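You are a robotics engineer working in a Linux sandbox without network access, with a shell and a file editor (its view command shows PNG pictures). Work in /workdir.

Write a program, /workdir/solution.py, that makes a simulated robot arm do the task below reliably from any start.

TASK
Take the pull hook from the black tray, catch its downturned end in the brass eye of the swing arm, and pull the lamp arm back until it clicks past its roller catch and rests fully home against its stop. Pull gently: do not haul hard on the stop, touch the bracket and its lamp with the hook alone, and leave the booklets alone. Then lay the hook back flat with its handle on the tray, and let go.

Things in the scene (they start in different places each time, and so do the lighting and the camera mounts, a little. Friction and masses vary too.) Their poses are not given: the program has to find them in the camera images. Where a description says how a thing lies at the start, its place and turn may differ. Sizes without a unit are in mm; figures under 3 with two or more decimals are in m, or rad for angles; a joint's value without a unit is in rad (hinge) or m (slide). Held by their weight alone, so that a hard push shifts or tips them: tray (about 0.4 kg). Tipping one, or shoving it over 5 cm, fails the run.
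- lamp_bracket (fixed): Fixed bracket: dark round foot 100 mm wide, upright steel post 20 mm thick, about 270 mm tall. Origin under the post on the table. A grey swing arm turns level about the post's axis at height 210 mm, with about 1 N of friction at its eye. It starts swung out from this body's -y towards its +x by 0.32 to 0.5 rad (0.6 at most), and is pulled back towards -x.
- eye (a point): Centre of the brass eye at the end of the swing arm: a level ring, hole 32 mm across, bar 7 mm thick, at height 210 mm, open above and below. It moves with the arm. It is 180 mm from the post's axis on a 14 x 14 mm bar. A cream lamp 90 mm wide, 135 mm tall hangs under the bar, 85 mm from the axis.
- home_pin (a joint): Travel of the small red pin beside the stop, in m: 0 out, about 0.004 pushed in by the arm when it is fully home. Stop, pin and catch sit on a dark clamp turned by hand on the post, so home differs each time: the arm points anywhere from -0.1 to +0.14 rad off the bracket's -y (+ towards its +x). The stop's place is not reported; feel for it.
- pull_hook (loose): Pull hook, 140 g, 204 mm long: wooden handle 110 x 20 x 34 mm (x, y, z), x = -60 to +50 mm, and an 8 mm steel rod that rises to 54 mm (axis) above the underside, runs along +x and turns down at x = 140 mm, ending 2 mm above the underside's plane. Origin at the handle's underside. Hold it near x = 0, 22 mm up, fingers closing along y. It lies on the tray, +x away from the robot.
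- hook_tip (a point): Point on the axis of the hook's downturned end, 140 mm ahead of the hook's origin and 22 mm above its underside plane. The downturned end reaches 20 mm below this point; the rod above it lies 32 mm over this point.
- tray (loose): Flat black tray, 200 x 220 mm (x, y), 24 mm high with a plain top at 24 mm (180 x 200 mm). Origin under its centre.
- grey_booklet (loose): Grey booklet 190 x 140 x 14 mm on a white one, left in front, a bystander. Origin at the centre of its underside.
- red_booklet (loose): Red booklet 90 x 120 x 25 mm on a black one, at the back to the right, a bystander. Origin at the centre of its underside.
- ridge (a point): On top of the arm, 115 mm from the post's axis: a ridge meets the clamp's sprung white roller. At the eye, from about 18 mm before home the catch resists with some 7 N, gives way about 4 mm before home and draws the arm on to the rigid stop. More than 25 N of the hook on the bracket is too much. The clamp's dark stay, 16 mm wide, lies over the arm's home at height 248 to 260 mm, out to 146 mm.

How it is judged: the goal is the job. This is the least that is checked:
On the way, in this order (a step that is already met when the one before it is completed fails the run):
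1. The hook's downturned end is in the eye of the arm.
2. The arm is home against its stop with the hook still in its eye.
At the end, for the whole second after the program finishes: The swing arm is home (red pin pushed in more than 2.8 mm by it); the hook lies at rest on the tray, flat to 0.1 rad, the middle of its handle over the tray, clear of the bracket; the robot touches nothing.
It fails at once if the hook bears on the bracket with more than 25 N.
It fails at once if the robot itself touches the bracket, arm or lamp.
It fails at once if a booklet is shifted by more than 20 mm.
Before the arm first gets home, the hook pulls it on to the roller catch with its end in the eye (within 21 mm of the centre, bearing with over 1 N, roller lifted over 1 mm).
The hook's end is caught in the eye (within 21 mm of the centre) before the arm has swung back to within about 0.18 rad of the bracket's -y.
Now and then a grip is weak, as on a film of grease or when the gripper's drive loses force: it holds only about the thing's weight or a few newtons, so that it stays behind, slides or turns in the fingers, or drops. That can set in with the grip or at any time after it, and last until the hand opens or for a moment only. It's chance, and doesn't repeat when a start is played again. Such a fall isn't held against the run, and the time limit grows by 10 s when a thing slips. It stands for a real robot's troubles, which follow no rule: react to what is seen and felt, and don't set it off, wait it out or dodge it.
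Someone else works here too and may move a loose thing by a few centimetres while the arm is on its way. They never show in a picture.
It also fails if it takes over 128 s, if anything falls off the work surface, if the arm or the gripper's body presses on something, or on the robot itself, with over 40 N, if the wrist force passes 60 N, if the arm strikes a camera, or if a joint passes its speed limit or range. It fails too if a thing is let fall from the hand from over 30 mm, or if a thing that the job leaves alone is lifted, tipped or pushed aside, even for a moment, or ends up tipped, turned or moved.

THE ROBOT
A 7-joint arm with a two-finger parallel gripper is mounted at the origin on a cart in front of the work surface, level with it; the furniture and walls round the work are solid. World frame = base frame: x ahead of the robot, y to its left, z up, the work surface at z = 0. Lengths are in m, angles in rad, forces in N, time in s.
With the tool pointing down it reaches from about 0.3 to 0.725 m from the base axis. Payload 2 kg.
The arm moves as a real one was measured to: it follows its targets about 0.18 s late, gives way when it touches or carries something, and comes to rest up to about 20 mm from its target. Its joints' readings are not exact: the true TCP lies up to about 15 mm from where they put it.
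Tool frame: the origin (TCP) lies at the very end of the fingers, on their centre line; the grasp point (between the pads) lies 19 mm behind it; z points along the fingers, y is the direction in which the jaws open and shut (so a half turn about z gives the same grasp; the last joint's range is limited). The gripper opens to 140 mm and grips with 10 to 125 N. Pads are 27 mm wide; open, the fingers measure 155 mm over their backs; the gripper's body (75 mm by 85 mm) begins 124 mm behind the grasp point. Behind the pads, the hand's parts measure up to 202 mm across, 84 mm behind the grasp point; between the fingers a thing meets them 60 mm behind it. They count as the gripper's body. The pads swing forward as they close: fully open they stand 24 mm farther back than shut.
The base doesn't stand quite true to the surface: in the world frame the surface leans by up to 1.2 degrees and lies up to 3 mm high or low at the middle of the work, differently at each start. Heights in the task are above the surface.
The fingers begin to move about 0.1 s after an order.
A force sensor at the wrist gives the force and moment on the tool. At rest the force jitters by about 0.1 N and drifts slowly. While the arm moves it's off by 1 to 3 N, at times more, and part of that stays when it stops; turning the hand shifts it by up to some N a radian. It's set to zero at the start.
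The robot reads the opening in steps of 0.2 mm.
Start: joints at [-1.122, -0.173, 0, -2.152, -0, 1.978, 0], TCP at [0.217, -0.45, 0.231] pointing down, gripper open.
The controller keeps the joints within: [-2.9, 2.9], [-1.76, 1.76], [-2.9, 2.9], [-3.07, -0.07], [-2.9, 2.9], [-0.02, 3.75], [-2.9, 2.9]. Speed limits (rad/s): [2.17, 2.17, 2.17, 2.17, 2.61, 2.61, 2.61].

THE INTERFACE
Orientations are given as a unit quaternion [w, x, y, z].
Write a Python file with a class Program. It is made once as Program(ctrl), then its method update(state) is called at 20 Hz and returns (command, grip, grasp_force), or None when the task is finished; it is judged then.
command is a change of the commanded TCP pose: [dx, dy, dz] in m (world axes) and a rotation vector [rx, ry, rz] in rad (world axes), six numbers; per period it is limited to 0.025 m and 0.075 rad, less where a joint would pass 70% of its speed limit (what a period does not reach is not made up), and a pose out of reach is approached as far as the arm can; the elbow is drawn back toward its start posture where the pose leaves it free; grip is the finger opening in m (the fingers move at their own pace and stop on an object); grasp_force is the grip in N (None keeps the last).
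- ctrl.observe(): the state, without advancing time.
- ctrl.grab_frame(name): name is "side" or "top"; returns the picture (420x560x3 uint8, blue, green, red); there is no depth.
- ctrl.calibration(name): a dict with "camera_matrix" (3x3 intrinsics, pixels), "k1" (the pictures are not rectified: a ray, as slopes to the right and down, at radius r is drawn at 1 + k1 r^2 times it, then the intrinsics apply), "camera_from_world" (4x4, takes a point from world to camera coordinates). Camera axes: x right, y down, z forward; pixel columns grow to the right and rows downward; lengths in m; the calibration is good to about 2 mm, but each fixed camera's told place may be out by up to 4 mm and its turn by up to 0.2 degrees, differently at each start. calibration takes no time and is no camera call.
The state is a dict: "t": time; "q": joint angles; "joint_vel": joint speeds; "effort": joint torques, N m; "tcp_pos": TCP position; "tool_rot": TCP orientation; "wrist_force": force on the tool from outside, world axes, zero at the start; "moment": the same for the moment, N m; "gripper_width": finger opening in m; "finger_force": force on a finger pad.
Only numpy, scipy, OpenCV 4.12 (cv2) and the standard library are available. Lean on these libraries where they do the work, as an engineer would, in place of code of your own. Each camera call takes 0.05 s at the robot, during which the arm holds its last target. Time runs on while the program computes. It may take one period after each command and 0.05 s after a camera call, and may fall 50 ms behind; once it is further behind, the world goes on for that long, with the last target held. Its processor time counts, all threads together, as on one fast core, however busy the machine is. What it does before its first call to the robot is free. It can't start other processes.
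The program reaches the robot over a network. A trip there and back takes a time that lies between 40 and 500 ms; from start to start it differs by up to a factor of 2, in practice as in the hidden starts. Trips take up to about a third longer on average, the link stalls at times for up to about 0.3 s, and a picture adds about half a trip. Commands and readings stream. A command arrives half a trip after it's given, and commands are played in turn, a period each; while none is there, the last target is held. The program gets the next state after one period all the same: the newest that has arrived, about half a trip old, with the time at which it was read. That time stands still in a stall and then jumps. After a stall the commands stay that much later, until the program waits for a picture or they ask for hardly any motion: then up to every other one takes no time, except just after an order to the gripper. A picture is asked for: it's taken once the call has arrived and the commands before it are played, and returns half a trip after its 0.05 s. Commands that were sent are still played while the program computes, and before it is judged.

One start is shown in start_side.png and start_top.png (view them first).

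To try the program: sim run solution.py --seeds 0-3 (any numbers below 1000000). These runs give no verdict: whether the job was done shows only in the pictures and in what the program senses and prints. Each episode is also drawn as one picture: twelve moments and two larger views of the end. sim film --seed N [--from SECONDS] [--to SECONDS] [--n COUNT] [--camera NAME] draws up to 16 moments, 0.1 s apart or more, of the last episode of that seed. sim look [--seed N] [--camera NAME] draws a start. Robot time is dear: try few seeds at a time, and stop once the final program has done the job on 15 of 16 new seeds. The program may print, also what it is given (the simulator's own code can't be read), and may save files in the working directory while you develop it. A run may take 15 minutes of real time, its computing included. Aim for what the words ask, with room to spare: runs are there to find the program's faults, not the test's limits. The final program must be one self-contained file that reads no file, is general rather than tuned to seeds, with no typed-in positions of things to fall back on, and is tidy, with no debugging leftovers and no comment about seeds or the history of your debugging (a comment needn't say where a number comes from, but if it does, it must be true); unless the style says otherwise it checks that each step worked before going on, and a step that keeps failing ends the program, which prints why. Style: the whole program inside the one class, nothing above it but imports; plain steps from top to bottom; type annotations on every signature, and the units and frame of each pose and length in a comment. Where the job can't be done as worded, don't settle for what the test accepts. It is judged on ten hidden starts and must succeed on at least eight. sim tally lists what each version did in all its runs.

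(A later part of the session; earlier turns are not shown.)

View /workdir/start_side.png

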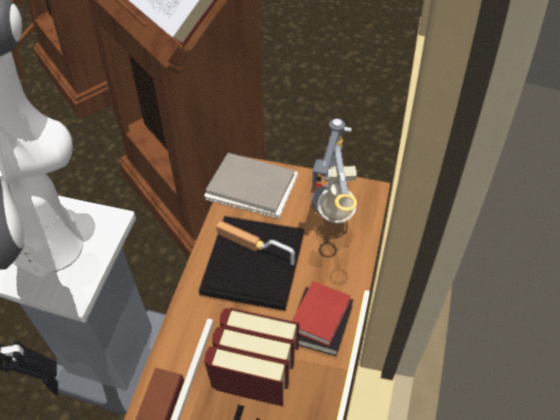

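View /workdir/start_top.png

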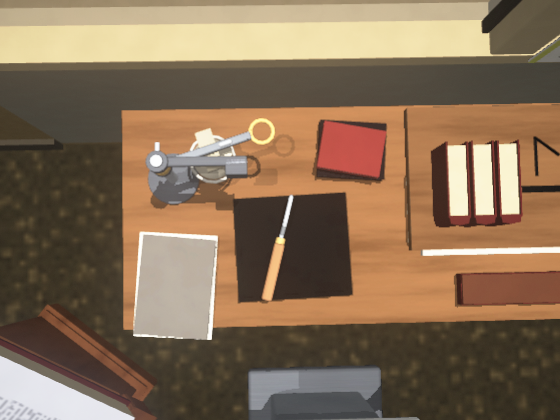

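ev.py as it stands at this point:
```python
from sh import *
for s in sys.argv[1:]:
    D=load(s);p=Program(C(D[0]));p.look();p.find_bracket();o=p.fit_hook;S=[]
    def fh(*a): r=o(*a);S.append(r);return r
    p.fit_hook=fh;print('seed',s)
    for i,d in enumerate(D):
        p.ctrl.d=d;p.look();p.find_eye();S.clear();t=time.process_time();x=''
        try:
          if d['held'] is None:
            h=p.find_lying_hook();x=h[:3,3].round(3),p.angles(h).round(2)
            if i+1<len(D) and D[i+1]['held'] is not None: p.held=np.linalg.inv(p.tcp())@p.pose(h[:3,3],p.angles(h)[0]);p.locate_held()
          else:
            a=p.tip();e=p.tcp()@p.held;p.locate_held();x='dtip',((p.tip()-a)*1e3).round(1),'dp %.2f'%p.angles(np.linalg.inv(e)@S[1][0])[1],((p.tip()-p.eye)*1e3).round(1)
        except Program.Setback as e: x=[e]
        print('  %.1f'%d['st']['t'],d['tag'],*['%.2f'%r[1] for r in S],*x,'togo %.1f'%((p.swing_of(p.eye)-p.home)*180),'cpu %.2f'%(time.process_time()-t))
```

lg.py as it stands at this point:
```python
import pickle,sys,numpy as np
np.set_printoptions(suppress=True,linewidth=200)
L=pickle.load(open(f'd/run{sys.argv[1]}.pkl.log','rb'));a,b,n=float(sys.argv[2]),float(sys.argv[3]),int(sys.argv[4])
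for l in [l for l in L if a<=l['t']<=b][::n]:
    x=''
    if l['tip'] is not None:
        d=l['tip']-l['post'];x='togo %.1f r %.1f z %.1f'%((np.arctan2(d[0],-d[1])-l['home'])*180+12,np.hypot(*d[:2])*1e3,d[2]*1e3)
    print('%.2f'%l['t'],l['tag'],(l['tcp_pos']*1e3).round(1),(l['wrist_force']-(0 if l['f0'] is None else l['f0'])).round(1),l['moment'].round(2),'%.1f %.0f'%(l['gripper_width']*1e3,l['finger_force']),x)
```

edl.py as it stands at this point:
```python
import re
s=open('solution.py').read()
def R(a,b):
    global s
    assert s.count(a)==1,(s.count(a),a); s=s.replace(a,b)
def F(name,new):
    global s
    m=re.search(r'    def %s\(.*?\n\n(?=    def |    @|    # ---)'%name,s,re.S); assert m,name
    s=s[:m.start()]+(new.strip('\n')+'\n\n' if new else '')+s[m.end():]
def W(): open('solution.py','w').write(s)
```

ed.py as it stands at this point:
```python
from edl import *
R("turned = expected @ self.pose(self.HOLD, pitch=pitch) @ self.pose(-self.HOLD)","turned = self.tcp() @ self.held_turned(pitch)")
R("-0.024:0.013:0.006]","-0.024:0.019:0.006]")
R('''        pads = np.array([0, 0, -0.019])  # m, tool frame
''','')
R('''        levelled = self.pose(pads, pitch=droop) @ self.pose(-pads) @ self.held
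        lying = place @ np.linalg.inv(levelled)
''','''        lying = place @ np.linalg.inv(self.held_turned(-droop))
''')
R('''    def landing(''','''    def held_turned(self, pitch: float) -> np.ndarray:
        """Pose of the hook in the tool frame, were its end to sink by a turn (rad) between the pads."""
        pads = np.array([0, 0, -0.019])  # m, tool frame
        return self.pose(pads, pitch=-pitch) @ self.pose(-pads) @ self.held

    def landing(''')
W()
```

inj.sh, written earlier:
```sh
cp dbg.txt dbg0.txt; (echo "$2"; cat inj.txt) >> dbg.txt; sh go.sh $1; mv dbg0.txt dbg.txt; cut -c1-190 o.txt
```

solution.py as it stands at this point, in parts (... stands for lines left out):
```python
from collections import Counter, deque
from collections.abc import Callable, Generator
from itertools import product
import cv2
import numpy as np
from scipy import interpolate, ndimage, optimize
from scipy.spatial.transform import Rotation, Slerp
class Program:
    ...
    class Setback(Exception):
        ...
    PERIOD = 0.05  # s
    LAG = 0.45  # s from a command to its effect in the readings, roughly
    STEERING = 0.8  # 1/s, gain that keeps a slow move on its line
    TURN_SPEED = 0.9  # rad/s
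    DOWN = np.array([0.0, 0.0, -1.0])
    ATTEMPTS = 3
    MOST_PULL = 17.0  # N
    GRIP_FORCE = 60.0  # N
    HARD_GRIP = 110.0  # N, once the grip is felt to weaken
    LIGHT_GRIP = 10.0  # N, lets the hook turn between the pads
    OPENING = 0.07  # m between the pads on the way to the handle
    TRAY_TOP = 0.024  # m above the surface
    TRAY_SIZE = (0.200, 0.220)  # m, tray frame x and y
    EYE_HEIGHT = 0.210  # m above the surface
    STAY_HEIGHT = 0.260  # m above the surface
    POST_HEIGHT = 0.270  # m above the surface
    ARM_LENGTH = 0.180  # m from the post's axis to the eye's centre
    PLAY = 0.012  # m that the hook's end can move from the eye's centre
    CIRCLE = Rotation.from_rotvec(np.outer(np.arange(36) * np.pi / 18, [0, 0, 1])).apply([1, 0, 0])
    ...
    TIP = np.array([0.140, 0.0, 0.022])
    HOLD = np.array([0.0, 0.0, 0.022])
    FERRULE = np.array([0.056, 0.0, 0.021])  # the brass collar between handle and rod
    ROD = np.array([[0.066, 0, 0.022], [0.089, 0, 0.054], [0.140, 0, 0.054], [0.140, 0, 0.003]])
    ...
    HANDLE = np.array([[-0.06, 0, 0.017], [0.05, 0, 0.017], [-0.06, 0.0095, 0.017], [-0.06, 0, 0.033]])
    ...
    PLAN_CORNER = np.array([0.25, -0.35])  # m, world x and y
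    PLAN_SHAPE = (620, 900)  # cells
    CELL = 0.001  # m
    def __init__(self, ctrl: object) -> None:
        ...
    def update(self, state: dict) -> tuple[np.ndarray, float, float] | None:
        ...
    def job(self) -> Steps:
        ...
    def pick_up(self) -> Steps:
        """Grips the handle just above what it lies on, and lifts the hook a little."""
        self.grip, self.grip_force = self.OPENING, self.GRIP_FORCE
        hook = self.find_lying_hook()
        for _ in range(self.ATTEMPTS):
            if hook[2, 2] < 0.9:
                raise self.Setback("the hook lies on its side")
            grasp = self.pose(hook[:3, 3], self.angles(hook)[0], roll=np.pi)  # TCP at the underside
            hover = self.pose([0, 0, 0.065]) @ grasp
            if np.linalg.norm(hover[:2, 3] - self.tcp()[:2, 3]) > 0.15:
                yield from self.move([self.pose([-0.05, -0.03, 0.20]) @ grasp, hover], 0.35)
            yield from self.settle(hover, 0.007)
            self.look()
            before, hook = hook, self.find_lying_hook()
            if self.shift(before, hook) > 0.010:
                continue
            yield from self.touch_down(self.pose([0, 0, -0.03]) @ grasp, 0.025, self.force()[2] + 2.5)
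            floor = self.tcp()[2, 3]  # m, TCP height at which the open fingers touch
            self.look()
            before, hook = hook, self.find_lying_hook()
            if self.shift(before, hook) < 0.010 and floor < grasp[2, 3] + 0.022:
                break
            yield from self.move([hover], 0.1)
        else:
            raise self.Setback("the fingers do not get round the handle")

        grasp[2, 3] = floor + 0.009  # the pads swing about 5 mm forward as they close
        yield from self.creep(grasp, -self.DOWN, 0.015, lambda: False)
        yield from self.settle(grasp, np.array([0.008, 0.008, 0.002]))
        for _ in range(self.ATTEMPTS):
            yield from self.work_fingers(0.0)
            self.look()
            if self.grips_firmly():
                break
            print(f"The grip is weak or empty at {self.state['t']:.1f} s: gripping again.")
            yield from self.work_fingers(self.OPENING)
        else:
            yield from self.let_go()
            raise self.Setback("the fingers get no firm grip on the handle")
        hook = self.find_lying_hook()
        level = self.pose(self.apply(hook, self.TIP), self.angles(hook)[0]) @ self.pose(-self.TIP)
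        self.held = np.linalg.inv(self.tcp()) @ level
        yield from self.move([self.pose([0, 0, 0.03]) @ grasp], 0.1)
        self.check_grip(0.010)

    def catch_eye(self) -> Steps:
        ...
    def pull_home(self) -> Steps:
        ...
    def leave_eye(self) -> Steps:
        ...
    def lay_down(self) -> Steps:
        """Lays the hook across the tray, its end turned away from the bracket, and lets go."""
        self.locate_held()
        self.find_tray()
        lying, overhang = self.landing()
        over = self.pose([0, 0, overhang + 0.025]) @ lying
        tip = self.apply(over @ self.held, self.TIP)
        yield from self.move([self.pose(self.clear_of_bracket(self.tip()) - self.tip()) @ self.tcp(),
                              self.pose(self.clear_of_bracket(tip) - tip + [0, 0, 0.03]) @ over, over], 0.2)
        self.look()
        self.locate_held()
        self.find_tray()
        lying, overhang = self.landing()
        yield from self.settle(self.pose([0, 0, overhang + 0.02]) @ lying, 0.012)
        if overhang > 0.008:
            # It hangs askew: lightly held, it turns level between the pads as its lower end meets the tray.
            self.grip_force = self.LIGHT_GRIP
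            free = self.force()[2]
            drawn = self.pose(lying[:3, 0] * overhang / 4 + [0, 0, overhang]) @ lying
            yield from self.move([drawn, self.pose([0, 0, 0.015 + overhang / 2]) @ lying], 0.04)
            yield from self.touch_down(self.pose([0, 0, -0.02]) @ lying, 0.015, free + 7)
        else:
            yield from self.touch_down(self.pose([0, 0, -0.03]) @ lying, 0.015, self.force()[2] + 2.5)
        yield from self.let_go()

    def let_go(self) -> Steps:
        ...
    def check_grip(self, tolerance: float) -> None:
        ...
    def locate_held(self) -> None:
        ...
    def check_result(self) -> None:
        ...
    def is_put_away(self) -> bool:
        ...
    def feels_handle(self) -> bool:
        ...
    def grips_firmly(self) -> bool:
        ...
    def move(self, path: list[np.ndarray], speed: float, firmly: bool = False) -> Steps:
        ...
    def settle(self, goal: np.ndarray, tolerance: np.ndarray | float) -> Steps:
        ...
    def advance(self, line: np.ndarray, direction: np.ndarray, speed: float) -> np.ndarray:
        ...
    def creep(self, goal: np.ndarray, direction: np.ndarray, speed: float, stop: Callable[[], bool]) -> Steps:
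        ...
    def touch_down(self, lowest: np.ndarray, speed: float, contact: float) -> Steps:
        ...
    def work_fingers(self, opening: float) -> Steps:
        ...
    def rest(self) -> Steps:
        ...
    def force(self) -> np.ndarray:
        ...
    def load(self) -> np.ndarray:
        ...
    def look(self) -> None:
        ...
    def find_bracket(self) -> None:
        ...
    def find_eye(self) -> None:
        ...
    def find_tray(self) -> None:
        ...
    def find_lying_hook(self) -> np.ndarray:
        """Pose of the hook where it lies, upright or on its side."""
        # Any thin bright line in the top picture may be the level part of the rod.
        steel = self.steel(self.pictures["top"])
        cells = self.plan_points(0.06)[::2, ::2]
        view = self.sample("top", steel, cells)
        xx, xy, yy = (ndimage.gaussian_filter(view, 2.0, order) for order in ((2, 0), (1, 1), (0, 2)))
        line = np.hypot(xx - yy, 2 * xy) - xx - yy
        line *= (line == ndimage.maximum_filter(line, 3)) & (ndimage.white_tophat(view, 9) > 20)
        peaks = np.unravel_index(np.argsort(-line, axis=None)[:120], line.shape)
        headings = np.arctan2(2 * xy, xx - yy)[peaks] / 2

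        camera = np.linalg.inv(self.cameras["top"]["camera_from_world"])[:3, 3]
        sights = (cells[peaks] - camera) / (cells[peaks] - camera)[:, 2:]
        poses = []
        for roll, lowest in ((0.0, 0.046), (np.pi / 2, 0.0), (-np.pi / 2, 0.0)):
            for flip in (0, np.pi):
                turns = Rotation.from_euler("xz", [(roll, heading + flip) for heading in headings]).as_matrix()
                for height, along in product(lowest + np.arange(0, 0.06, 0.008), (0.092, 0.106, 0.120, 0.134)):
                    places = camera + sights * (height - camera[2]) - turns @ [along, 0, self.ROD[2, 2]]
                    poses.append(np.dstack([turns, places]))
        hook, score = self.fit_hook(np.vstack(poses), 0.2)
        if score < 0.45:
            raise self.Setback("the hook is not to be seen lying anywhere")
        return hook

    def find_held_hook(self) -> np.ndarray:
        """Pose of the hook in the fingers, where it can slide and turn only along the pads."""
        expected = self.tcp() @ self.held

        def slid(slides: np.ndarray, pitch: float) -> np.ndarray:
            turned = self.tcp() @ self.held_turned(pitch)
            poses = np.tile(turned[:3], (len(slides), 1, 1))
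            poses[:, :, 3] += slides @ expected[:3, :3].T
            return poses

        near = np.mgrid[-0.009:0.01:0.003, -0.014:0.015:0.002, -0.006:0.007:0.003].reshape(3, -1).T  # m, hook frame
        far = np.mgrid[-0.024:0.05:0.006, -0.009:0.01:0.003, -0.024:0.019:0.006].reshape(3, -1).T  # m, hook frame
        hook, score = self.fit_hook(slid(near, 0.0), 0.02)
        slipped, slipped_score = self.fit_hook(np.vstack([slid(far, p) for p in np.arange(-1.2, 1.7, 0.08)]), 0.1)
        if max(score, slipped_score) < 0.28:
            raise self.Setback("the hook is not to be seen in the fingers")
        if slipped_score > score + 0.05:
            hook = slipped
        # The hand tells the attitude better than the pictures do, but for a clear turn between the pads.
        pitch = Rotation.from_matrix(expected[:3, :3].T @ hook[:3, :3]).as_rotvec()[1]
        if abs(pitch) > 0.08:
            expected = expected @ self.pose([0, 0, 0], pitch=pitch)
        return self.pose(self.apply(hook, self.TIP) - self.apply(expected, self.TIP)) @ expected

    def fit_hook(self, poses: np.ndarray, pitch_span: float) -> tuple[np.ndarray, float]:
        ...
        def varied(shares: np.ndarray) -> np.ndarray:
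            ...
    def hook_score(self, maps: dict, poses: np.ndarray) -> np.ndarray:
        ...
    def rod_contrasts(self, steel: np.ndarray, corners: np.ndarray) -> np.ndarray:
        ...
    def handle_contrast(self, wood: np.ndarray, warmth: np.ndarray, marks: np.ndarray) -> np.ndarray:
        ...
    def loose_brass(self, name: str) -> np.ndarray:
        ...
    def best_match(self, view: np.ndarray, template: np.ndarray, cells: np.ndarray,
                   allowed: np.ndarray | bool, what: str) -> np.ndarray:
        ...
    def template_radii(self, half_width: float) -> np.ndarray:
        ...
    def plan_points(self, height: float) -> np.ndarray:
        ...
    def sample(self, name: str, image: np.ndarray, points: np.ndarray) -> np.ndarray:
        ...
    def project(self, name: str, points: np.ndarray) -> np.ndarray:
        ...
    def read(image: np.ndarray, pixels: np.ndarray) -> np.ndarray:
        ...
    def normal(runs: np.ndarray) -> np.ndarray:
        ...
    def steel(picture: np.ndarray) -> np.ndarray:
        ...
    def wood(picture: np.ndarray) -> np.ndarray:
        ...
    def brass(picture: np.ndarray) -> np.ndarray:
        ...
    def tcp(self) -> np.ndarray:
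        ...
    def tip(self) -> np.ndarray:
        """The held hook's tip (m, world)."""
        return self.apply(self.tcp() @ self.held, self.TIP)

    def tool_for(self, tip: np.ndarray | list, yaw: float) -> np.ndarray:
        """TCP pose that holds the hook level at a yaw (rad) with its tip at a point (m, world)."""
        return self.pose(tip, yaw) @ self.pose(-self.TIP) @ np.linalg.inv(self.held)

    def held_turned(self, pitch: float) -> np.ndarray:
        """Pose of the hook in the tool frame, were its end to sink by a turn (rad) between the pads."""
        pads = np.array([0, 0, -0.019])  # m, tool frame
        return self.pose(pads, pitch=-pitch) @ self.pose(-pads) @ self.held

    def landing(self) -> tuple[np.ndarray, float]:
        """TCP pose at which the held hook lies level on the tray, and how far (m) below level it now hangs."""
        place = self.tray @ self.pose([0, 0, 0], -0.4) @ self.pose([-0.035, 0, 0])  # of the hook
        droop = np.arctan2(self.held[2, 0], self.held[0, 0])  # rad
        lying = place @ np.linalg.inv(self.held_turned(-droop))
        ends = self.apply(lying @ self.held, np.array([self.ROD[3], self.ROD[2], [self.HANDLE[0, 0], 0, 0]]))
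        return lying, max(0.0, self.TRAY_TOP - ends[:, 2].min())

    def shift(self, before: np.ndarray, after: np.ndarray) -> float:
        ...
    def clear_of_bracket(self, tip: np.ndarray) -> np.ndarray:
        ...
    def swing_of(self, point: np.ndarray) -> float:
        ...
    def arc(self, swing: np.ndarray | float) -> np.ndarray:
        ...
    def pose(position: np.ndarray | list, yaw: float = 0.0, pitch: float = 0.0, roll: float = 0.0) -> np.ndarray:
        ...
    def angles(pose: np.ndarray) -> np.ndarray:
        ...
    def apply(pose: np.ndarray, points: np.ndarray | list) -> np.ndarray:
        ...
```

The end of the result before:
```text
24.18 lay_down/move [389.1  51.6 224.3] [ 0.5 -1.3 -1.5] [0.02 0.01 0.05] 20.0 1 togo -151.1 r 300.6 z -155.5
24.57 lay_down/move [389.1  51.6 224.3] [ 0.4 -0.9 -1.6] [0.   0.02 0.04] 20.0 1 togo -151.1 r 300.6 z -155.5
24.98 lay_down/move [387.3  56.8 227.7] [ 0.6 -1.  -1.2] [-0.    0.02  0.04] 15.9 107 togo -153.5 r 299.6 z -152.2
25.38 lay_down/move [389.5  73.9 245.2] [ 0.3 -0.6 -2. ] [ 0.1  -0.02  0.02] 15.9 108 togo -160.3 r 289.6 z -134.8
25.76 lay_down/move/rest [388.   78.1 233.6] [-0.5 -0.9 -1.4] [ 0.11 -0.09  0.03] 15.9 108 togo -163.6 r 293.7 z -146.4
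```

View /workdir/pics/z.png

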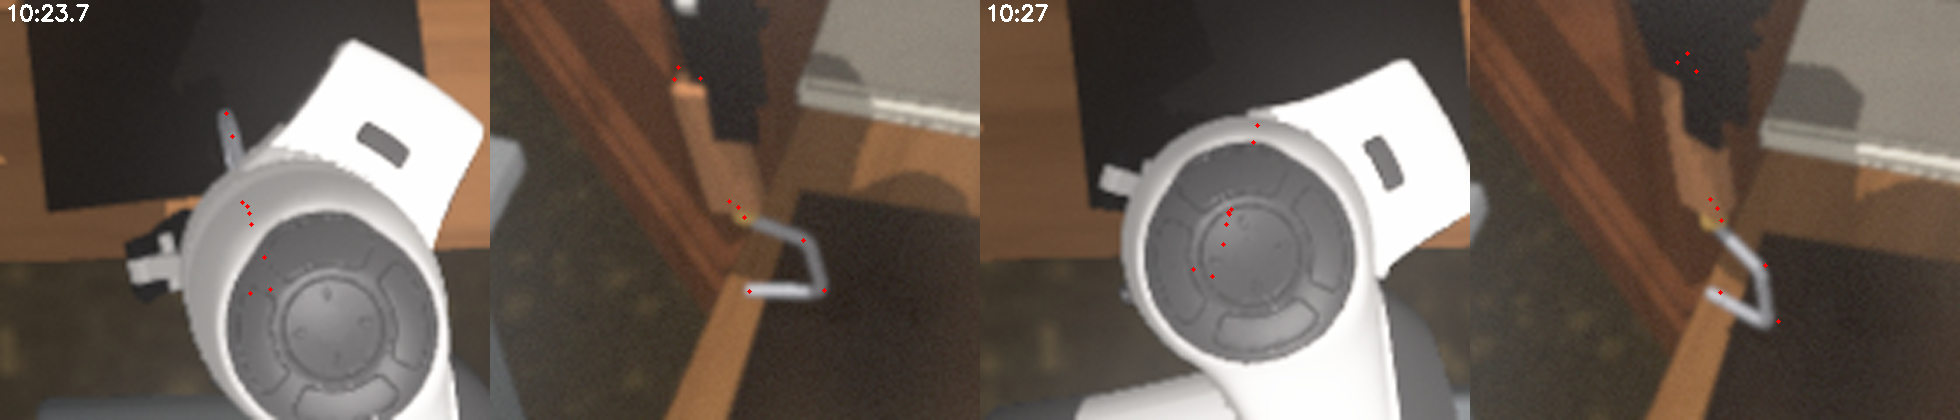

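```bash
cd /workdir; cmp keep.py solution.py; sed -i 's/if max(score, slipped_score) < 0.28:/if max(score, slipped_score) < 0.18:  # the hand may hide it from one camera/' solution.py; cp solution.py keep.py; python3 ev.py 10 | tail -4
sed -i 's/grasp = self.pose(hook\[:3, 3\]/grasp = self.pose(hook[:3, 3]-(.028 if self.state["t"]<15 else 0)*hook[:3,0]/' solution.py
sh inj.sh 10 "TAG,DELAY,DUR,WID='catch_eye',2.2,1.2,.01993"; cp keep.py solution.py
```

```text
  23.7 rest 0.13 0.40 dtip [-163.7  -26.  -178.9] dp 1.38 [-320.3    8.2 -155.8] togo 86.0 cpu 0.36
  27.0 lay_down 0.24 0.26 dtip [ -2.2 -10.1  14.5] dp 0.22 [-329.2   20.3 -140.5] togo 86.0 cpu 0.31
  28.6 rest 0.24 0.32 dtip [-4.6  2.1 -4.3] dp 0.18 [-334.    23.9 -144.8] togo 86.0 cpu 0.28
  30.1 rest 0.32 0.32 dtip [-0.2 -1.4  0.8] dp 0.04 [-334.5   24.2 -143.9] togo 86.0 cpu 0.28
seed 10: ran (50.94 s, 2.88 s of it while the program computed)
  peaks (forces smoothed over 0.04 s; joint_speed as a share of its limit): {'wrist_N': 38.71, 'joint_speed': 0.32}
  printed:
    FILE /workdir/d/r2108.pkl
      0.8 sc 0.91 [448.  57.  27.] [0.24 0.01 0.01] tcp [ 217. -450.  228.] F [ 0.  -0.  -0.1] w 140.1 ff 0 togo 86.0 
    == 0.0 pick_up
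      6.8 sc 0.70 [449.  58.  24.] [ 0.22 -0.02 -0.01] tcp [416.  50.  93.] F [ 0.5 -0.9 -0.2] w 70.0 ff 0 togo 86.0 
      12.9 sc 0.66 [450.  58.  24.] [ 0.21 -0.02 -0.  ] tcp [423.  50.  28.] F [-1.1 -1.4  4.6] w 70.0 ff 2 togo 86.0 
      17.6 sc 0.67 [449.  64.  25.] [ 0.19 -0.    0.  ] tcp [424.  50.  39.] F [ 0.4 -1.1 -0.8] w 17.5 ff 60 togo 86.0 
      20.1 sc 0.67/0.67 [445.  64.  51.] [0.2  0.02 0.  ] tcp [420.  50.  65.] F [ 0.4 -1.3 -1.2] w 17.5 ff 60 togo 86.0 dtip [ 0.3  0.7 -0.3] dpitch 0.000 tip-eye [-127.4   40.6 -139.1]
    == 19.1 catch_eye
    INJECT 21.2917
    Setback at 21.7 s: the grip has gone weak.
    == 21.7 rest
      23.4 sc 0.13/0.39 [351.  53. 193.] [-0.02  1.5  -0.18] tcp [389.  51. 224.] F [ 0.7 -1.1 -1.3] w 20.0 ff 1 togo 86.0 dtip [-169.7  -30.2 -178.3] dpitch 1.502 tip-eye [-326.6    6.2 -15
    == 22.4 lay_down
      26.8 sc 0.31/0.32 [351.  90. 204.] [-1.38  1.51 -1.02] tcp [386.  80. 223.] F [ 0.2 -0.8 -0.8] w 15.9 ff 108 togo 86.0 dtip [-1.1 -9.1 11.5] dpitch 0.000 tip-eye [-336.    24.  -145.2]
      39.2 sc 0.50 [524. 243.   2.] [1.59 0.13 0.03] tcp [418.  83. 204.] F [ 0.2 -0.8 -0.1] w 70.0 ff 0 togo 86.0 
    == 38.2 pick_up
    Setback at 46.1 s: the hook is not to be seen lying anywhere.
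    == 45.2 rest
    Setback at 47.7 s: the hook is not to be seen lying anywhere.
    Giving up after 3 tries: the hook is not to be seen lying anywhere.
    == 48.2 
seed 10 drawn, picture: /workdir/pics/film_34_10.png
1 run
```

```bash
cd /workdir; python3 lg.py 10 27 38 6; sim film --seed 10 --from 28 --to 39 --n 12 --camera side
```

View /workdir/pics/film_34_10.png

```text
27.17 lay_down/settle/move [385.9  79.7 222.6] [-0.1 -0.5 -1.1] [ 0.1  -0.14  0.02] 15.9 108 togo -164.0 r 306.2 z -145.2
27.46 lay_down/settle/move [385.9  79.7 222.6] [-0.  -1.  -1.2] [ 0.1  -0.14  0.02] 15.9 108 togo -164.0 r 306.2 z -145.2
27.76 lay_down/settle/move/rest [389.9  81.5 221.7] [-0.3 -0.9 -0.4] [ 0.06 -0.08  0.02] 15.9 108 togo -163.7 r 300.1 z -146.2
28.07 lay_down/settle/move/rest [403.   88.6 208.1] [ 0.1 -0.6 -1.7] [ 0.08 -0.09  0.02] 15.9 108 togo -163.5 r 282.0 z -160.0
28.37 lay_down/settle/move/rest [405.9  89.8 204.1] [-0.7 -0.9  1.6] [-0.05  0.39  0.03] 15.9 108 togo -163.5 r 278.8 z -164.0
28.65 lay_down/settle/move/rest [405.9  90.  204.2] [-0.2 -1.   0.4] [0.01 0.2  0.02] 15.9 108 togo -163.6 r 278.7 z -163.9
28.97 lay_down/settle/move/rest [405.9  90.2 204.4] [-0.2 -0.7 -0.3] [0.04 0.08 0.03] 15.9 108 togo -163.7 r 278.6 z -163.8
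29.27 lay_down/move [405.9  90.2 204.4] [ 0.  -0.8 -0.7] [0.04 0.02 0.03] 15.9 108 togo -163.8 r 278.5 z -163.7
29.57 lay_down/move [405.9  90.2 204.5] [-0.  -0.7 -0.9] [ 0.06 -0.01  0.01] 15.9 108 togo -163.8 r 278.5 z -163.7
29.87 lay_down/move [405.9  90.1 204.2] [ 0.1 -0.7 -0.9] [ 0.05 -0.04  0.04] 19.6 10 togo -163.7 r 278.7 z -163.9
30.17 lay_down/move [407.4  89.3 204.2] [ 0.2 -0.9  0.2] [ 0.07 -0.04  0.03] 19.8 4 togo -162.6 r 277.3 z -164.0
30.47 lay_down/move [410.5  87.7 202.1] [-0.1 -0.7  0.3] [ 0.14 -0.05  0.04] 19.8 4 togo -160.6 r 274.9 z -166.1
30.77 lay_down/move [414.6  85.4 197.4] [-0.  -0.8  0.9] [ 0.16 -0.09  0.02] 19.8 4 togo -157.7 r 272.4 z -170.8
31.07 lay_down/move [420.5  83.  193.9] [-0.9 -0.2  2.7] [0.17 0.43 0.01] 19.8 11 togo -154.1 r 268.6 z -174.3
31.37 lay_down/move [427.6  80.6 193.8] [-0.5  0.4  5.3] [ 0.14  0.55 -0.01] 19.8 12 togo -150.0 r 263.8 z -174.4
31.67 lay_down/move [436.1  78.3 193.5] [-1.  -0.2 10.3] [-0.07  0.84 -0.01] 19.8 12 togo -145.0 r 257.7 z -174.7
31.96 lay_down/move [437.6  78.1 193.4] [-1.5 -1.3 13.2] [-0.34  1.   -0.02] 19.8 12 togo -144.0 r 256.3 z -174.8
32.25 lay_down/move [439.4  78.4 193.1] [-2.  -1.9 19.3] [-0.75  1.24 -0.01] 19.8 14 togo -142.8 r 254.1 z -175.1
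32.57 lay_down/move [439.3  79.2 192.9] [-2.5 -2.7 25. ] [-1.12  1.44 -0.02] 19.8 17 togo -142.5 r 252.5 z -175.3
32.86 lay_down/move [437.9  80.  192.9] [-2.6 -2.8 29.4] [-1.42  1.51 -0.02] 19.8 19 togo -142.7 r 251.5 z -175.4
33.17 lay_down/move [436.8  80.7 192.8] [-3.2 -3.2 32.8] [-1.62  1.57 -0.06] 19.8 21 togo -142.8 r 250.7 z -175.5
33.46 lay_down/move [436.6  81.4 192.7] [-3.1 -3.1 35.7] [-1.8   1.55 -0.06] 19.8 23 togo -142.8 r 249.3 z -175.5
33.77 lay_down/move/rest [436.3  81.9 192.7] [-3.1 -3.5 37.7] [-1.98  1.54 -0.07] 19.8 24 togo -142.7 r 248.5 z -175.5
34.07 lay_down/move/rest [436.3  82.1 192.7] [-3.2 -3.8 38.3] [-2.04  1.5  -0.08] 19.8 25 togo -142.5 r 247.8 z -175.5
34.37 lay_down/touch_down [436.2  82.2 192.7] [-3.2 -3.7 38.5] [-2.05  1.5  -0.07] 19.8 25 togo -142.5 r 247.7 z -175.5
34.67 lay_down/touch_down/rest [436.2  82.2 192.7] [-3.2 -3.7 38.2] [-2.04  1.49 -0.1 ] 19.8 25 togo -142.5 r 247.7 z -175.5
34.96 lay_down/let_go/work_fingers [436.   82.3 192.8] [-2.8 -3.9 34.8] [-2.    1.37 -0.07] 19.8 24 
35.27 lay_down/let_go/work_fingers [435.9  82.3 192.8] [-2.7 -3.9 35. ] [-2.01  1.36 -0.07] 19.8 24 
35.57 lay_down/let_go/work_fingers [421.4  82.1 164.1] [-0.2 -1.8 -0.4] [0.12 0.13 0.04] 28.4 0 
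35.87 lay_down/let_go/work_fingers/rest [407.7  81.9 129.9] [ 0.1 -1.1 -0.2] [0.09 0.01 0.02] 46.1 0 
36.17 lay_down/let_go/work_fingers/rest [408.1  82.1 130.1] [ 0.2 -1.   0.4] [ 0.1  -0.07  0.02] 63.9 0 
36.46 lay_down/let_go/move [408.2  82.1 130.1] [ 0.2 -0.8  0.1] [ 0.14 -0.04  0.03] 70.0 0 
36.77 lay_down/let_go/move [408.2  82.1 130.2] [ 0.1 -0.9  0.4] [ 0.14 -0.05  0.05] 70.0 0 
37.07 lay_down/let_go/move [408.9  82.2 131.1] [-0.2 -1.1 -0.7] [ 0.15 -0.02  0.03] 70.0 0 
37.36 lay_down/let_go/move [415.9  83.7 146.3] [ 0.1 -0.9 -0.3] [ 0.14 -0.01  0.03] 70.0 0 
37.67 lay_down/let_go/move/rest [417.1  83.3 178.3] [ 1.1 -1.5 -0.3] [ 0.14 -0.    0.02] 70.0 0 
37.96 lay_down/let_go/move/rest [417.6  83.1 200.7] [ 0.1 -0.1 -0.2] [0.14 0.02 0.02] 70.0 0 
picture: /workdir/pics/part_0_10.png
```

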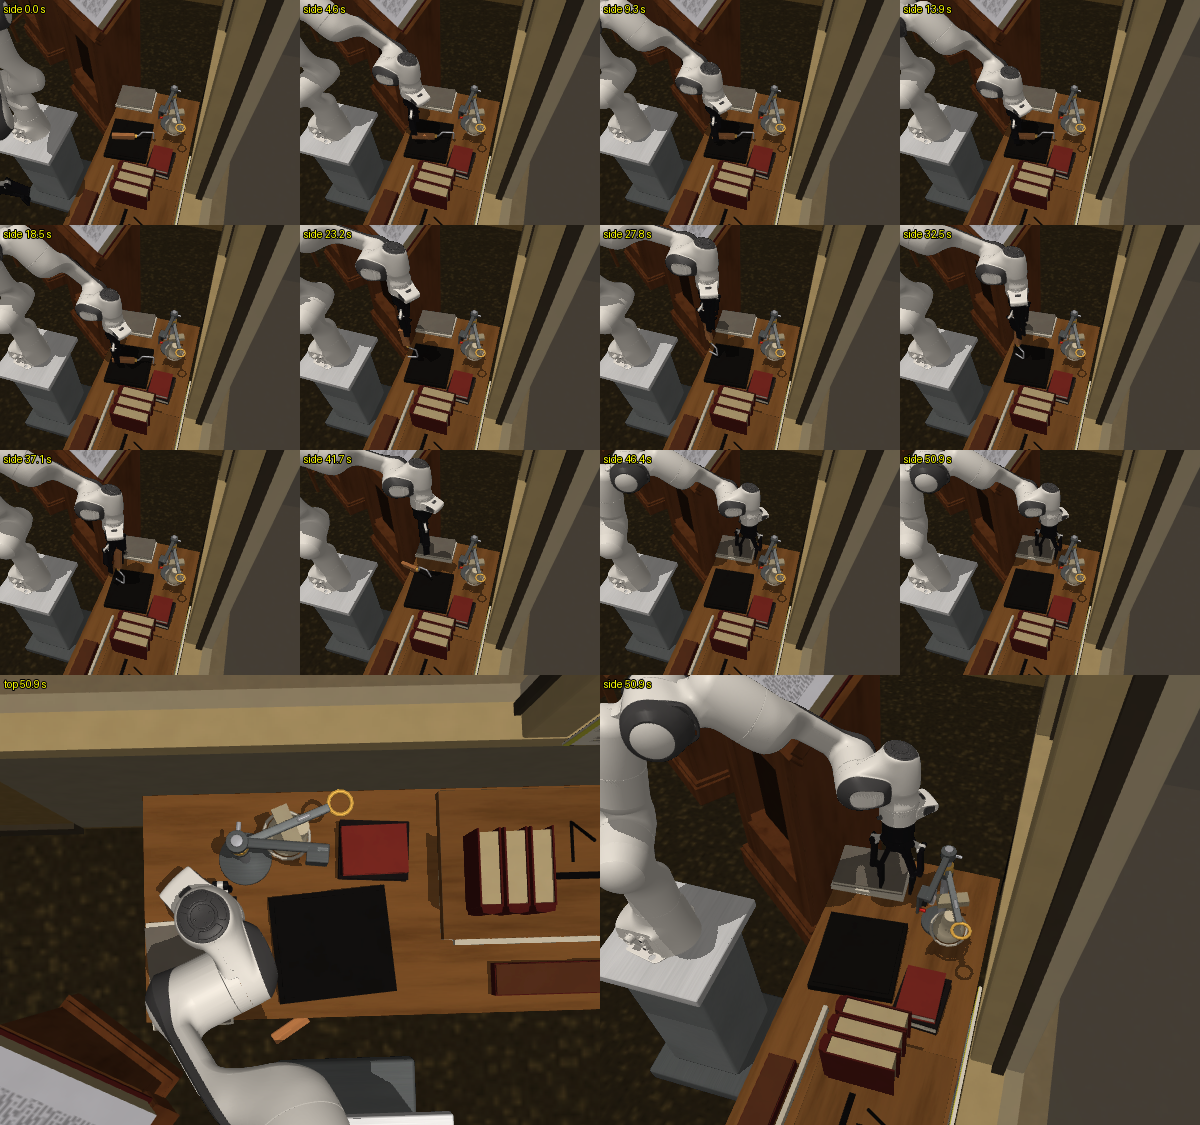

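```bash
cd /workdir; cmp keep.py solution.py; cat > ed.py <<'E'
from edl import *
a=s.index("        yield from self.settle(self.pose([0, 0, overhang + 0.02])");b=s.index("        yield from self.let_go()\n\n    def let_go")
R(s[a:b],'''        first = self.pose(0.4 * overhang * lying[:3, 0] + [0, 0, overhang]) @ lying  # TCP at first contact
        yield from self.settle(self.pose([0, 0, 0.02 + 0.1 * overhang]) @ first, 0.012)
        free = self.force()[2]
        yield from self.touch_down(self.pose([0, 0, -0.03]) @ first, 0.015, free + 2.5)
        if overhang > 0.008:
            # It hangs askew: lightly held, it turns level about its lower end as the hand sinks and draws back.
            self.grip_force = self.LIGHT_GRIP
            yield from self.touch_down(self.pose([0, 0, -0.03]) @ lying, 0.025, free + 8)
        if self.tcp()[2, 3] > lying[2, 3] + 0.025:
            self.grip_force = self.HARD_GRIP
            yield from self.move([self.pose([0, 0, 0.04]) @ self.tcp()], 0.1)
            raise self.Setback("the hook met something before it was down on the tray")
''')
R("self.pose([0, 0, overhang + 0.025]) @ lying","self.pose([0, 0, 0.025 + 1.1 * overhang]) @ lying")
R("if score < 0.45:\n            raise self.Setback(\"the hook is not to be seen lying","if score < 0.54:\n            raise self.Setback(\"the hook is not to be seen lying")
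R('''            grasp = self.pose(hook[:3, 3], self''','''            stay = np.linspace(self.post, self.arc(self.home), 10)
            if np.linalg.norm((stay - hook[:3, 3])[:, :2], axis=1).min() < 0.08:
                raise self.Setback("the hook lies too near the bracket for the hand")
            grasp = self.pose(hook[:3, 3], self''')
W()
E
python3 ed.py; cp solution.py keep.py
sed -i 's/grasp = self.pose(hook\[:3, 3\]/grasp = self.pose(hook[:3, 3]-(.028 if self.state["t"]<15 else 0)*hook[:3,0]/' solution.py
sh inj.sh 10 "TAG,DELAY,DUR,WID='catch_eye',2.2,1.2,.01993"; cp keep.py solution.py;  python3 lg.py 10 28 46 10
```

```text
seed 10: ran (62.11 s, 3.8 s of it while the program computed)
  peaks (forces smoothed over 0.04 s; joint_speed as a share of its limit): {'wrist_N': 11.97, 'joint_speed': 0.32}
  printed:
    FILE /workdir/d/r2200.pkl
      0.8 sc 0.91 [448.  57.  27.] [0.24 0.01 0.01] tcp [ 217. -450.  228.] F [ 0.  -0.  -0.1] w 140.1 ff 0 togo 86.0 
    == 0.0 pick_up
      7.1 sc 0.69 [449.  58.  24.] [ 0.23 -0.02  0.01] tcp [416.  50.  93.] F [ 0.4 -1.  -0. ] w 70.0 ff 0 togo 86.0 
      13.2 sc 0.66 [451.  58.  23.] [ 0.22 -0.03 -0.01] tcp [423.  50.  28.] F [-1.3 -1.2  4.8] w 70.0 ff 2 togo 86.0 
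      17.9 sc 0.67 [449.  63.  26.] [0.19 0.01 0.01] tcp [424.  50.  39.] F [ 0.7 -1.3 -0.6] w 17.7 ff 59 togo 86.0 
      20.3 sc 0.67/0.67 [445.  62.  52.] [0.19 0.02 0.  ] tcp [420.  50.  65.] F [ 0.4 -1.  -1. ] w 17.7 ff 59 togo 86.0 dtip [ 0.6 -0.3  1. ] dpitch 0.000 tip-eye [-126.9   38.9 -138.2]
    == 19.4 catch_eye
    INJECT 21.575
    Setback at 22.0 s: the grip has gone weak.
    == 22.0 rest
      23.7 sc 0.12/0.39 [351.  53. 192.] [-0.03  1.5  -0.19] tcp [389.  51. 224.] F [ 0.3 -1.2 -1.4] w 20.0 ff 1 togo 86.0 dtip [-170.9  -28.8 -179.5] dpitch 1.507 tip-eye [-327.8    5.7 -15
    == 22.7 lay_down
      26.9 sc 0.32/0.34 [351.  91. 219.] [-1.46  1.51 -1.1 ] tcp [386.  80. 238.] F [-0.1 -1.  -1.1] w 15.9 ff 108 togo 86.0 dtip [-0.6 -8.5 12. ] dpitch 0.000 tip-eye [-336.9   25.  -129.7]
    Setback at 34.7 s: the hook met something before it was down on the tray.
    == 34.7 rest
      36.3 sc 0.39/0.39 [410.  91. 194.] [-0.81  1.49 -0.47] tcp [428.  80. 221.] F [-0.  -0.9 -1.2] w 16.3 ff 107 togo 86.0 dtip [16.   0.8 -6.2] dpitch 0.000 tip-eye [-270.7   25.6 -153.7]
    == 35.3 lay_down
      39.0 sc 0.35/0.40 [370.  89. 209.] [-1.45  1.5  -1.09] tcp [391.  77. 238.] F [ 0.  -0.6 -1.4] w 16.3 ff 107 togo 86.0 dtip [-2.7  0.3 -2.5] dpitch 0.000 tip-eye [-317.9   20.3 -139.6]
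    Setback at 47.6 s: the hook met something before it was down on the tray.
    == 47.6 rest
      49.1 sc 0.40/0.40 [408.  80. 192.] [-0.82  1.49 -0.49] tcp [424.  70. 219.] F [ 0.  -0.9 -1.1] w 16.3 ff 107 togo 86.0 dtip [ 3.6 -0.7  2.4] dpitch 0.000 tip-eye [-273.2   14.1 -155.5]
    == 48.1 lay_down
      51.9 sc 0.35/0.41 [371.  90. 215.] [-1.44  1.5  -1.09] tcp [390.  79. 238.] F [-0.  -0.8 -1.1] w 16.3 ff 107 togo 86.0 dtip [-1.7  0.2  3.4] dpitch 0.000 tip-eye [-316.7   22.4 -133.5]
    Giving up after 3 tries: the hook met something before it was down on the tray.
    == 60.5 
seed 10 drawn, picture: /workdir/pics/film_35_10.png
1 run
28.03 lay_down/settle/move [387.5  80.5 238.2] [-0.4 -0.9 -1.3] [ 0.1  -0.1   0.03] 15.9 108 togo -164.5 r 303.6 z -129.6
28.52 lay_down/settle/move [412.2  76.8 226.4] [ 0.1 -0.5 -1.4] [ 0.07 -0.06  0.01] 15.9 108 togo -155.0 r 280.6 z -141.7
29.02 lay_down/settle/move/rest [448.2  72.4 215.4] [ 1.  -0.7 -1.9] [ 0.07 -0.09  0.01] 15.9 108 togo -138.7 r 251.7 z -152.8
29.53 lay_down/touch_down [455.5  72.2 213.6] [ 0.4 -0.8 -1.4] [ 0.08 -0.08  0.02] 15.9 108 togo -135.5 r 246.0 z -154.6
30.03 lay_down/touch_down [456.2  71.6 212.5] [-0.1 -1.  -0.5] [ 0.07 -0.05  0.03] 15.9 108 togo -134.6 r 246.0 z -155.7
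30.52 lay_down/touch_down [459.2  70.7 205.6] [ 0.1 -0.6 -1.1] [ 0.09 -0.05  0.02] 15.9 108 togo -132.4 r 245.0 z -162.5
31.03 lay_down/touch_down/rest [460.7  70.4 203.8] [-0.5 -0.7  3.3] [0.09 0.44 0.01] 15.9 108 togo -131.3 r 244.1 z -164.3
31.52 lay_down/touch_down [461.   70.4 203.9] [-0.7 -0.8  2.8] [0.11 0.37 0.  ] 15.9 108 togo -131.1 r 243.8 z -164.3
32.03 lay_down/touch_down [461.5  70.4 203.9] [ 0.5 -1.   0.6] [-0.02 -0.03  0.03] 17.3 66 togo -130.7 r 243.3 z -164.3
32.53 lay_down/touch_down [454.5  74.4 200. ] [ 1.  -1.5  6.8] [-0.49 -0.28  0.06] 19.6 11 togo -135.4 r 246.3 z -168.1
33.02 lay_down/touch_down/rest [437.5  79.3 198.5] [-0.1 -0.9 11.4] [-0.15  0.07  0.01] 19.6 12 togo -144.5 r 255.4 z -169.8
33.52 lay_down/move [432.9  80.4 198.1] [ 0.1 -0.5  6. ] [ 0.11 -0.15  0.03] 19.6 11 togo -146.8 r 258.6 z -170.1
34.03 lay_down/move [432.9  81.  198.9] [ 0.3 -0.9  1.4] [ 0.04 -0.04  0.02] 16.3 107 togo -147.1 r 258.0 z -169.4
34.52 lay_down/move/rest [427.9  79.7 216.4] [ 0.4 -1.2 -0.6] [0.12 0.01 0.02] 16.3 107 togo -148.3 r 264.1 z -151.8
35.02 rest [428.   80.  220.7] [ 0.2 -0.9 -1.4] [0.11 0.   0.02] 16.3 107 togo -148.3 r 263.4 z -147.5
36.83 lay_down/move [427.9  80.4 220.7] [-0.1 -0.9 -1.1] [0.11 0.   0.02] 16.3 107 togo -142.8 r 249.5 z -153.7
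37.33 lay_down/move [415.6  79.4 233.3] [-0.  -0.9 -1.3] [ 0.14 -0.11  0.02] 16.3 107 togo -147.8 r 264.0 z -141.2
37.83 lay_down/move/rest [392.3  77.4 240.6] [-0.5 -1.  -1.9] [ 0.15 -0.05  0.01] 16.3 107 togo -155.3 r 288.3 z -134.0
39.77 lay_down/settle/move [391.   77.3 237.5] [ 0.1 -0.8 -1.3] [ 0.15 -0.11  0.01] 16.3 107 togo -156.7 r 292.2 z -139.6
40.27 lay_down/settle/move [400.   76.2 234.5] [-0.3 -1.1 -0.7] [ 0.14 -0.05  0.02] 16.3 107 togo -153.2 r 282.4 z -142.7
40.76 lay_down/settle/move/rest [434.6  72.7 227.4] [ 0.1 -1.  -0.6] [ 0.09 -0.07  0.02] 16.3 107 togo -139.0 r 252.1 z -149.8
41.27 lay_down/touch_down [451.8  70.6 224. ] [ 0.1 -1.2 -1.1] [ 0.1  -0.07  0.03] 16.3 107 togo -130.4 r 239.4 z -153.2
41.77 lay_down/touch_down [452.2  70.3 224.3] [-0.1 -1.1 -1.1] [ 0.09 -0.06  0.03] 16.3 107 togo -130.1 r 239.2 z -152.9
42.27 lay_down/touch_down [455.   68.7 219.1] [ 0.2 -0.7 -1.2] [ 0.09 -0.05  0.03] 16.3 107 togo -127.9 r 238.4 z -158.1
42.77 lay_down/touch_down [458.1  67.5 212.8] [-0.  -1.  -1.2] [ 0.08 -0.05  0.01] 16.3 107 togo -126.0 r 237.1 z -164.4
43.27 lay_down/touch_down [460.2  66.8 206.5] [ 0.3 -0.7 -1.1] [ 0.07 -0.07  0.02] 16.3 107 togo -124.6 r 236.2 z -170.8
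43.77 lay_down/touch_down [459.4  65.9 198.9] [-0.4 -1.   1.5] [0.14 0.12 0.03] 16.3 107 togo -124.5 r 237.3 z -178.3
44.27 lay_down/touch_down/rest [460.1  65.8 198.7] [-1.1 -0.6  5.4] [0.09 0.63 0.01] 16.3 108 togo -123.8 r 236.7 z -178.5
44.77 lay_down/touch_down [460.3  65.8 198.7] [-0.2 -0.5  3.1] [0.2  0.18 0.01] 16.3 108 togo -123.5 r 236.4 z -178.5
45.26 lay_down/touch_down [459.1  66.8 198.3] [ 0.4 -1.4  5.1] [-0.3  -0.25  0.04] 17.5 69 togo -124.1 r 236.5 z -178.9
45.77 lay_down/touch_down/rest [445.5  71.5 197.4] [ 2.  -1.6 10. ] [-0.66 -1.14  0.04] 17.5 69 togo -130.7 r 240.2 z -179.5
```

```bash
cd /workdir; cmp keep.py solution.py; cat > ed.py <<'E'
from edl import *
R('''        first = self.pose(0.4 * overhang * lying[:3, 0] + [0, 0, overhang]) @ lying  # TCP at first contact
''','''        # TCP at first contact; the hand leans back if the hook hangs so steeply that it would stand on its end.
        lean = self.pose([0, 0, 0], pitch=np.clip(self.droop() - 0.95, 0, 0.5))
        first = self.pose(0.25 * overhang * lying[:3, 0] + [0, 0, overhang]) @ lying @ lean
''')
R("self.touch_down(self.pose([0, 0, -0.03]) @ first, 0.015","self.touch_down(self.pose([0, 0, -0.05]) @ first, 0.015")
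R('''        droop = np.arctan2(self.held[2, 0], self.held[0, 0])  # rad
''','');R("held_turned(-droop)","held_turned(-self.droop())")
R('''    def held_turned(''','''    def droop(self) -> float:
        """Turn (rad) by which the hook's end has sunk between the pads."""
        return float(np.arctan2(self.held[2, 0], self.held[0, 0]))

    def held_turned(''')
R("free + 8)","free + 10)")
W()
E
python3 ed.py; cp solution.py keep.py
sed -i 's/grasp = self.pose(hook\[:3, 3\]/grasp = self.pose(hook[:3, 3]-(.028 if self.state["t"]<15 else 0)*hook[:3,0]/' solution.py
sh inj.sh 10 "TAG,DELAY,DUR,WID='catch_eye',2.2,1.2,.01993"; cp keep.py solution.py;  python3 lg.py 10 31 46 12
```

```text
seed 10: ran (118.05 s, 6.47 s of it while the program computed)
  peaks (forces smoothed over 0.04 s; joint_speed as a share of its limit): {'wrist_N': 16.74, 'joint_speed': 0.32}
  printed:
    FILE /workdir/d/r2258.pkl
      0.8 sc 0.91 [448.  57.  27.] [0.24 0.01 0.01] tcp [ 217. -450.  228.] F [ 0.  -0.  -0.1] w 140.1 ff 0 togo 86.0 
    == 0.0 pick_up
      7.0 sc 0.69 [449.  57.  24.] [ 0.23 -0.02 -0.  ] tcp [416.  50.  93.] F [ 0.5 -1.   0.2] w 70.0 ff 0 togo 86.0 
      13.1 sc 0.66 [450.  58.  23.] [ 0.22 -0.02  0.01] tcp [423.  50.  28.] F [-1.2 -1.4  5.9] w 70.0 ff 3 togo 86.0 
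      18.1 sc 0.67 [450.  63.  25.] [ 0.19 -0.   -0.  ] tcp [423.  50.  39.] F [ 0.6 -1.2 -0.8] w 17.7 ff 59 togo 86.0 
      20.5 sc 0.67/0.67 [446.  64.  51.] [0.19 0.01 0.  ] tcp [420.  50.  65.] F [ 0.6 -1.2 -1.3] w 17.7 ff 59 togo 86.0 dtip [-0.5  0.9 -0.6] dpitch 0.000 tip-eye [-125.9   39.9 -138.6]
    == 19.5 catch_eye
    INJECT 21.7083
    Setback at 22.1 s: the grip has gone weak.
    == 22.1 rest
      23.8 sc 0.13/0.44 [368.  54. 159.] [ 0.15  1.2  -0.03] tcp [389.  48. 196.] F [ 0.4 -1.1 -1. ] w 20.0 ff 1 togo 86.0 dtip [-114.7  -21.1 -169.1] dpitch 1.203 tip-eye [-271.6   14.9 -17
    == 22.8 lay_down
      27.2 sc 0.45/0.45 [364.  89. 198.] [-0.52  1.24 -0.18] tcp [387.  77. 234.] F [ 0.1 -0.8 -1. ] w 15.7 ff 107 togo 86.0 dtip [-5.9 -2.6  1.7] dpitch 0.000 tip-eye [-285.7    9.  -136.7]
    Setback at 38.7 s: the hook met something before it was down on the tray.
    == 38.7 rest
      40.2 sc 0.21/0.61 [410.  81. 155.] [-0.44  0.9  -0.1 ] tcp [401.  80. 182.] F [-0.  -0.9 -1.3] w 15.5 ff 111 togo 86.0 dtip [ 61.6 -20.6  36. ] dpitch -0.301 tip-eye [-204.7  -11.9 -15
    == 39.2 lay_down
      43.0 sc 0.58/0.58 [401.  83. 177.] [-0.41  0.93 -0.09] tcp [393.  79. 205.] F [-0.1 -0.9 -1.4] w 15.5 ff 111 togo 86.0 dtip [-0.   1.3 -0.6] dpitch 0.000 tip-eye [-215.9   -6.4 -132.1]
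      58.8 sc 0.81 [439.  75.  28.] [-0.33  0.02  0.02] tcp [398.  80. 100.] F [ 0.1 -0.6 -0.1] w 70.0 ff 0 togo 86.0 
    == 57.8 pick_up
      62.4 sc 0.67 [442.  75.  22.] [-0.36 -0.05 -0.02] tcp [438.  76.  94.] F [ 0.  -0.8  0.1] w 70.0 ff 0 togo 86.0 
      67.6 sc 0.63 [443.  76.  22.] [-0.36 -0.04  0.  ] tcp [441.  75.  28.] F [-2.2 -1.   9. ] w 70.0 ff 4 togo 86.0 
      72.4 sc 0.64 [442.  79.  27.] [-0.36  0.01  0.  ] tcp [442.  76.  38.] F [ 0.3 -0.9 -1.2] w 17.7 ff 59 togo 86.0 
      74.7 sc 0.63/0.63 [439.  80.  53.] [-0.36  0.01 -0.01] tcp [438.  75.  65.] F [-0.  -0.7 -1.2] w 17.7 ff 59 togo 86.0 dtip [0.6 1.1 0.4] dpitch 0.000 tip-eye [-139.5  -19.9 -136.6]
    == 73.8 catch_eye
      80.6 sc 0.48/0.49 [572.  35. 229.] [ 0.14  0.01 -0.01] tcp [568.  23. 243.] F [ 0.6 -1.  -1.4] w 17.7 ff 59 togo 86.0 dtip [ 5.1  7.1 -1.6] dpitch 0.000 tip-eye [ 1.   4.4 40.5]
      84.5 sc 0.51/0.51 [568.  32. 186.] [ 0.12  0.01 -0.  ] tcp [566.  21. 199.] F [ 0.3 -0.9 -1.2] w 17.7 ff 59 togo 86.0 dtip [-1.9 -0.2  0.5] dpitch 0.000 tip-eye [-2.7 -1.2 -3.2]
    == 83.5 pull_home
      97.4 sc 0.58/0.58 [483.  20. 187.] [0.12 0.04 0.  ] tcp [480.   9. 200.] F [ 0.5 -1.  -1.4] w 17.7 ff 59 togo -1.1 dtip [ 1.2 -0.9  0.4] dpitch 0.000 tip-eye [-1.5 -2.6 -7.3]
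      97.4 sc 0.58/0.58 [483.  18. 186.] [0.12 0.04 0.  ] tcp [480.   9. 200.] F [ 0.5 -1.  -1.4] w 17.7 ff 59 togo -1.1 dtip [ 0.1 -1.7 -1. ] dpitch 0.000 tip-eye [-1.5 -4.4 -8.3]
    == 96.4 leave_eye
      101.4 sc 0.52/0.52 [488.  22. 254.] [0.13 0.05 0.  ] tcp [484.  12. 268.] F [ 0.4 -1.3 -1.3] w 17.7 ff 59 togo -0.7 dtip [0.7 2.1 0.1] dpitch 0.000 tip-eye [ 3.   1.  59.4]
      101.4 sc 0.52/0.52 [488.  23. 255.] [0.13 0.05 0.  ] tcp [484.  12. 268.] F [ 0.4 -1.3 -1.3] w 17.7 ff 59 togo -0.7 dtip [-0.   0.4  0.8] dpitch 0.000 tip-eye [ 3.   1.4 60.1]
    == 100.4 lay_down
      107.0 sc 0.62/0.62 [420.  70.  55.] [-0.31  0.04 -0.01] tcp [419.  65.  67.] F [ 0.2 -1.  -1. ] w 17.7 ff 59 togo -1.1 dtip [-7.3 -3.   0.5] dpitch 0.000 tip-eye [ -70.1  -11.8 -137.9]
      116.3 sc 0.66 [448.  75.  24.] [-0.33 -0.02  0.  ] tcp [450.  71. 104.] F [ 0.  -0.9  0.1] w 70.0 ff 0 togo -1.1 
    Done: the arm is home and the hook lies on the tray.
    == 115.3 
seed 10 drawn, picture: /workdir/pics/film_36_10.png
1 run
31.03 lay_down/touch_down [433.4  73.2 216.2] [ 0.6 -0.9 -1.4] [0.32 0.61 0.05] 15.7 107 togo -86.2 r 216.8 z -136.7
31.62 lay_down/touch_down [432.4  71.8 208. ] [ 0.4 -0.9 -1.2] [0.32 0.6  0.04] 15.7 107 togo -85.5 r 218.4 z -144.4
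32.23 lay_down/touch_down [431.3  70.8 200.3] [ 0.5 -0.6 -1.6] [0.33 0.62 0.01] 15.7 107 togo -85.2 r 219.5 z -151.7
32.83 lay_down/touch_down [431.5  70.8 191.9] [ 0.4 -1.1 -1.6] [0.33 0.6  0.04] 15.7 107 togo -85.0 r 219.4 z -160.0
33.43 lay_down/touch_down [432.4  71.2 183.8] [ 0.1 -0.9 -1.3] [0.33 0.61 0.03] 15.7 107 togo -84.8 r 218.7 z -168.3
34.03 lay_down/touch_down [435.8  71.7 180.1] [-0.2 -0.8  1.8] [0.11 0.41 0.  ] 15.7 108 togo -81.9 r 215.5 z -171.3
34.62 lay_down/touch_down/rest [438.9  72.  178.6] [ 0.8 -0.8  1.9] [ 0.07 -0.15  0.09] 15.7 108 togo -79.0 r 212.5 z -171.9
35.23 lay_down/touch_down [438.9  72.1 178.7] [-0.6 -1.4  3. ] [-0.19  0.27 -0.08] 17.3 66 togo -79.2 r 212.2 z -171.9
35.83 lay_down/touch_down [434.5  73.7 176. ] [ 0.8 -1.   6.7] [-0.26 -0.78  0.04] 17.3 66 togo -89.2 r 216.2 z -179.2
36.43 lay_down/touch_down/rest [414.3  80.9 161.1] [-0.5 -0.5  8.4] [ 0.   -0.35  0.05] 17.3 66 togo -118.7 r 234.2 z -203.3
37.03 lay_down/touch_down/rest [407.8  80.  156.4] [ 0.1 -0.9  5. ] [-0.14 -0.48  0.03] 17.3 65 togo -125.8 r 245.3 z -210.8
37.62 lay_down/move [406.5  79.8 156.8] [ 0.3 -0.8  3.8] [-0.17 -0.65  0.06] 15.5 111 togo -126.5 r 247.1 z -210.6
38.23 lay_down/move/rest [399.5  79.2 165.5] [ 0.5 -1.  -1.6] [0.19 0.04 0.04] 15.5 111 togo -131.5 r 257.4 z -203.4
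38.83 rest [400.8  79.7 182.5] [ 0.1 -0.7 -1.3] [ 0.18 -0.01  0.03] 15.5 111 togo -131.2 r 256.1 z -186.4
40.86 lay_down/move [400.8  79.7 182.4] [ 0.1 -1.  -1.3] [ 0.18 -0.02  0.03] 15.5 111 togo -87.8 r 227.1 z -150.4
41.46 lay_down/move/rest [399.5  80.6 208.3] [ 0.4 -0.9 -1.4] [0.14 0.01 0.03] 15.5 111 togo -91.3 r 225.3 z -126.5
42.06 lay_down/settle/move [392.6  78.9 205.4] [ 0.2 -0.9 -1.2] [ 0.12 -0.11  0.02] 15.5 111 togo -97.4 r 229.9 z -132.1
43.92 lay_down/settle/move [395.1  79.5 205.4] [-0.3 -0.5 -1.1] [ 0.14 -0.05  0.03] 15.5 111 togo -95.9 r 227.2 z -131.6
44.52 lay_down/settle/move/rest [424.   75.7 190.7] [ 0.3 -0.9 -1.8] [ 0.06 -0.07  0.02] 15.5 111 togo -74.1 r 209.1 z -144.4
45.11 lay_down/touch_down [427.2  75.4 190.2] [ 0.1 -0.9 -1.4] [ 0.08 -0.    0.04] 15.5 111 togo -71.7 r 207.7 z -145.0
45.73 lay_down/touch_down [429.9  73.9 185. ] [-0.1 -1.  -1.2] [ 0.07 -0.02  0.03] 15.5 111 togo -69.1 r 207.9 z -150.3
```

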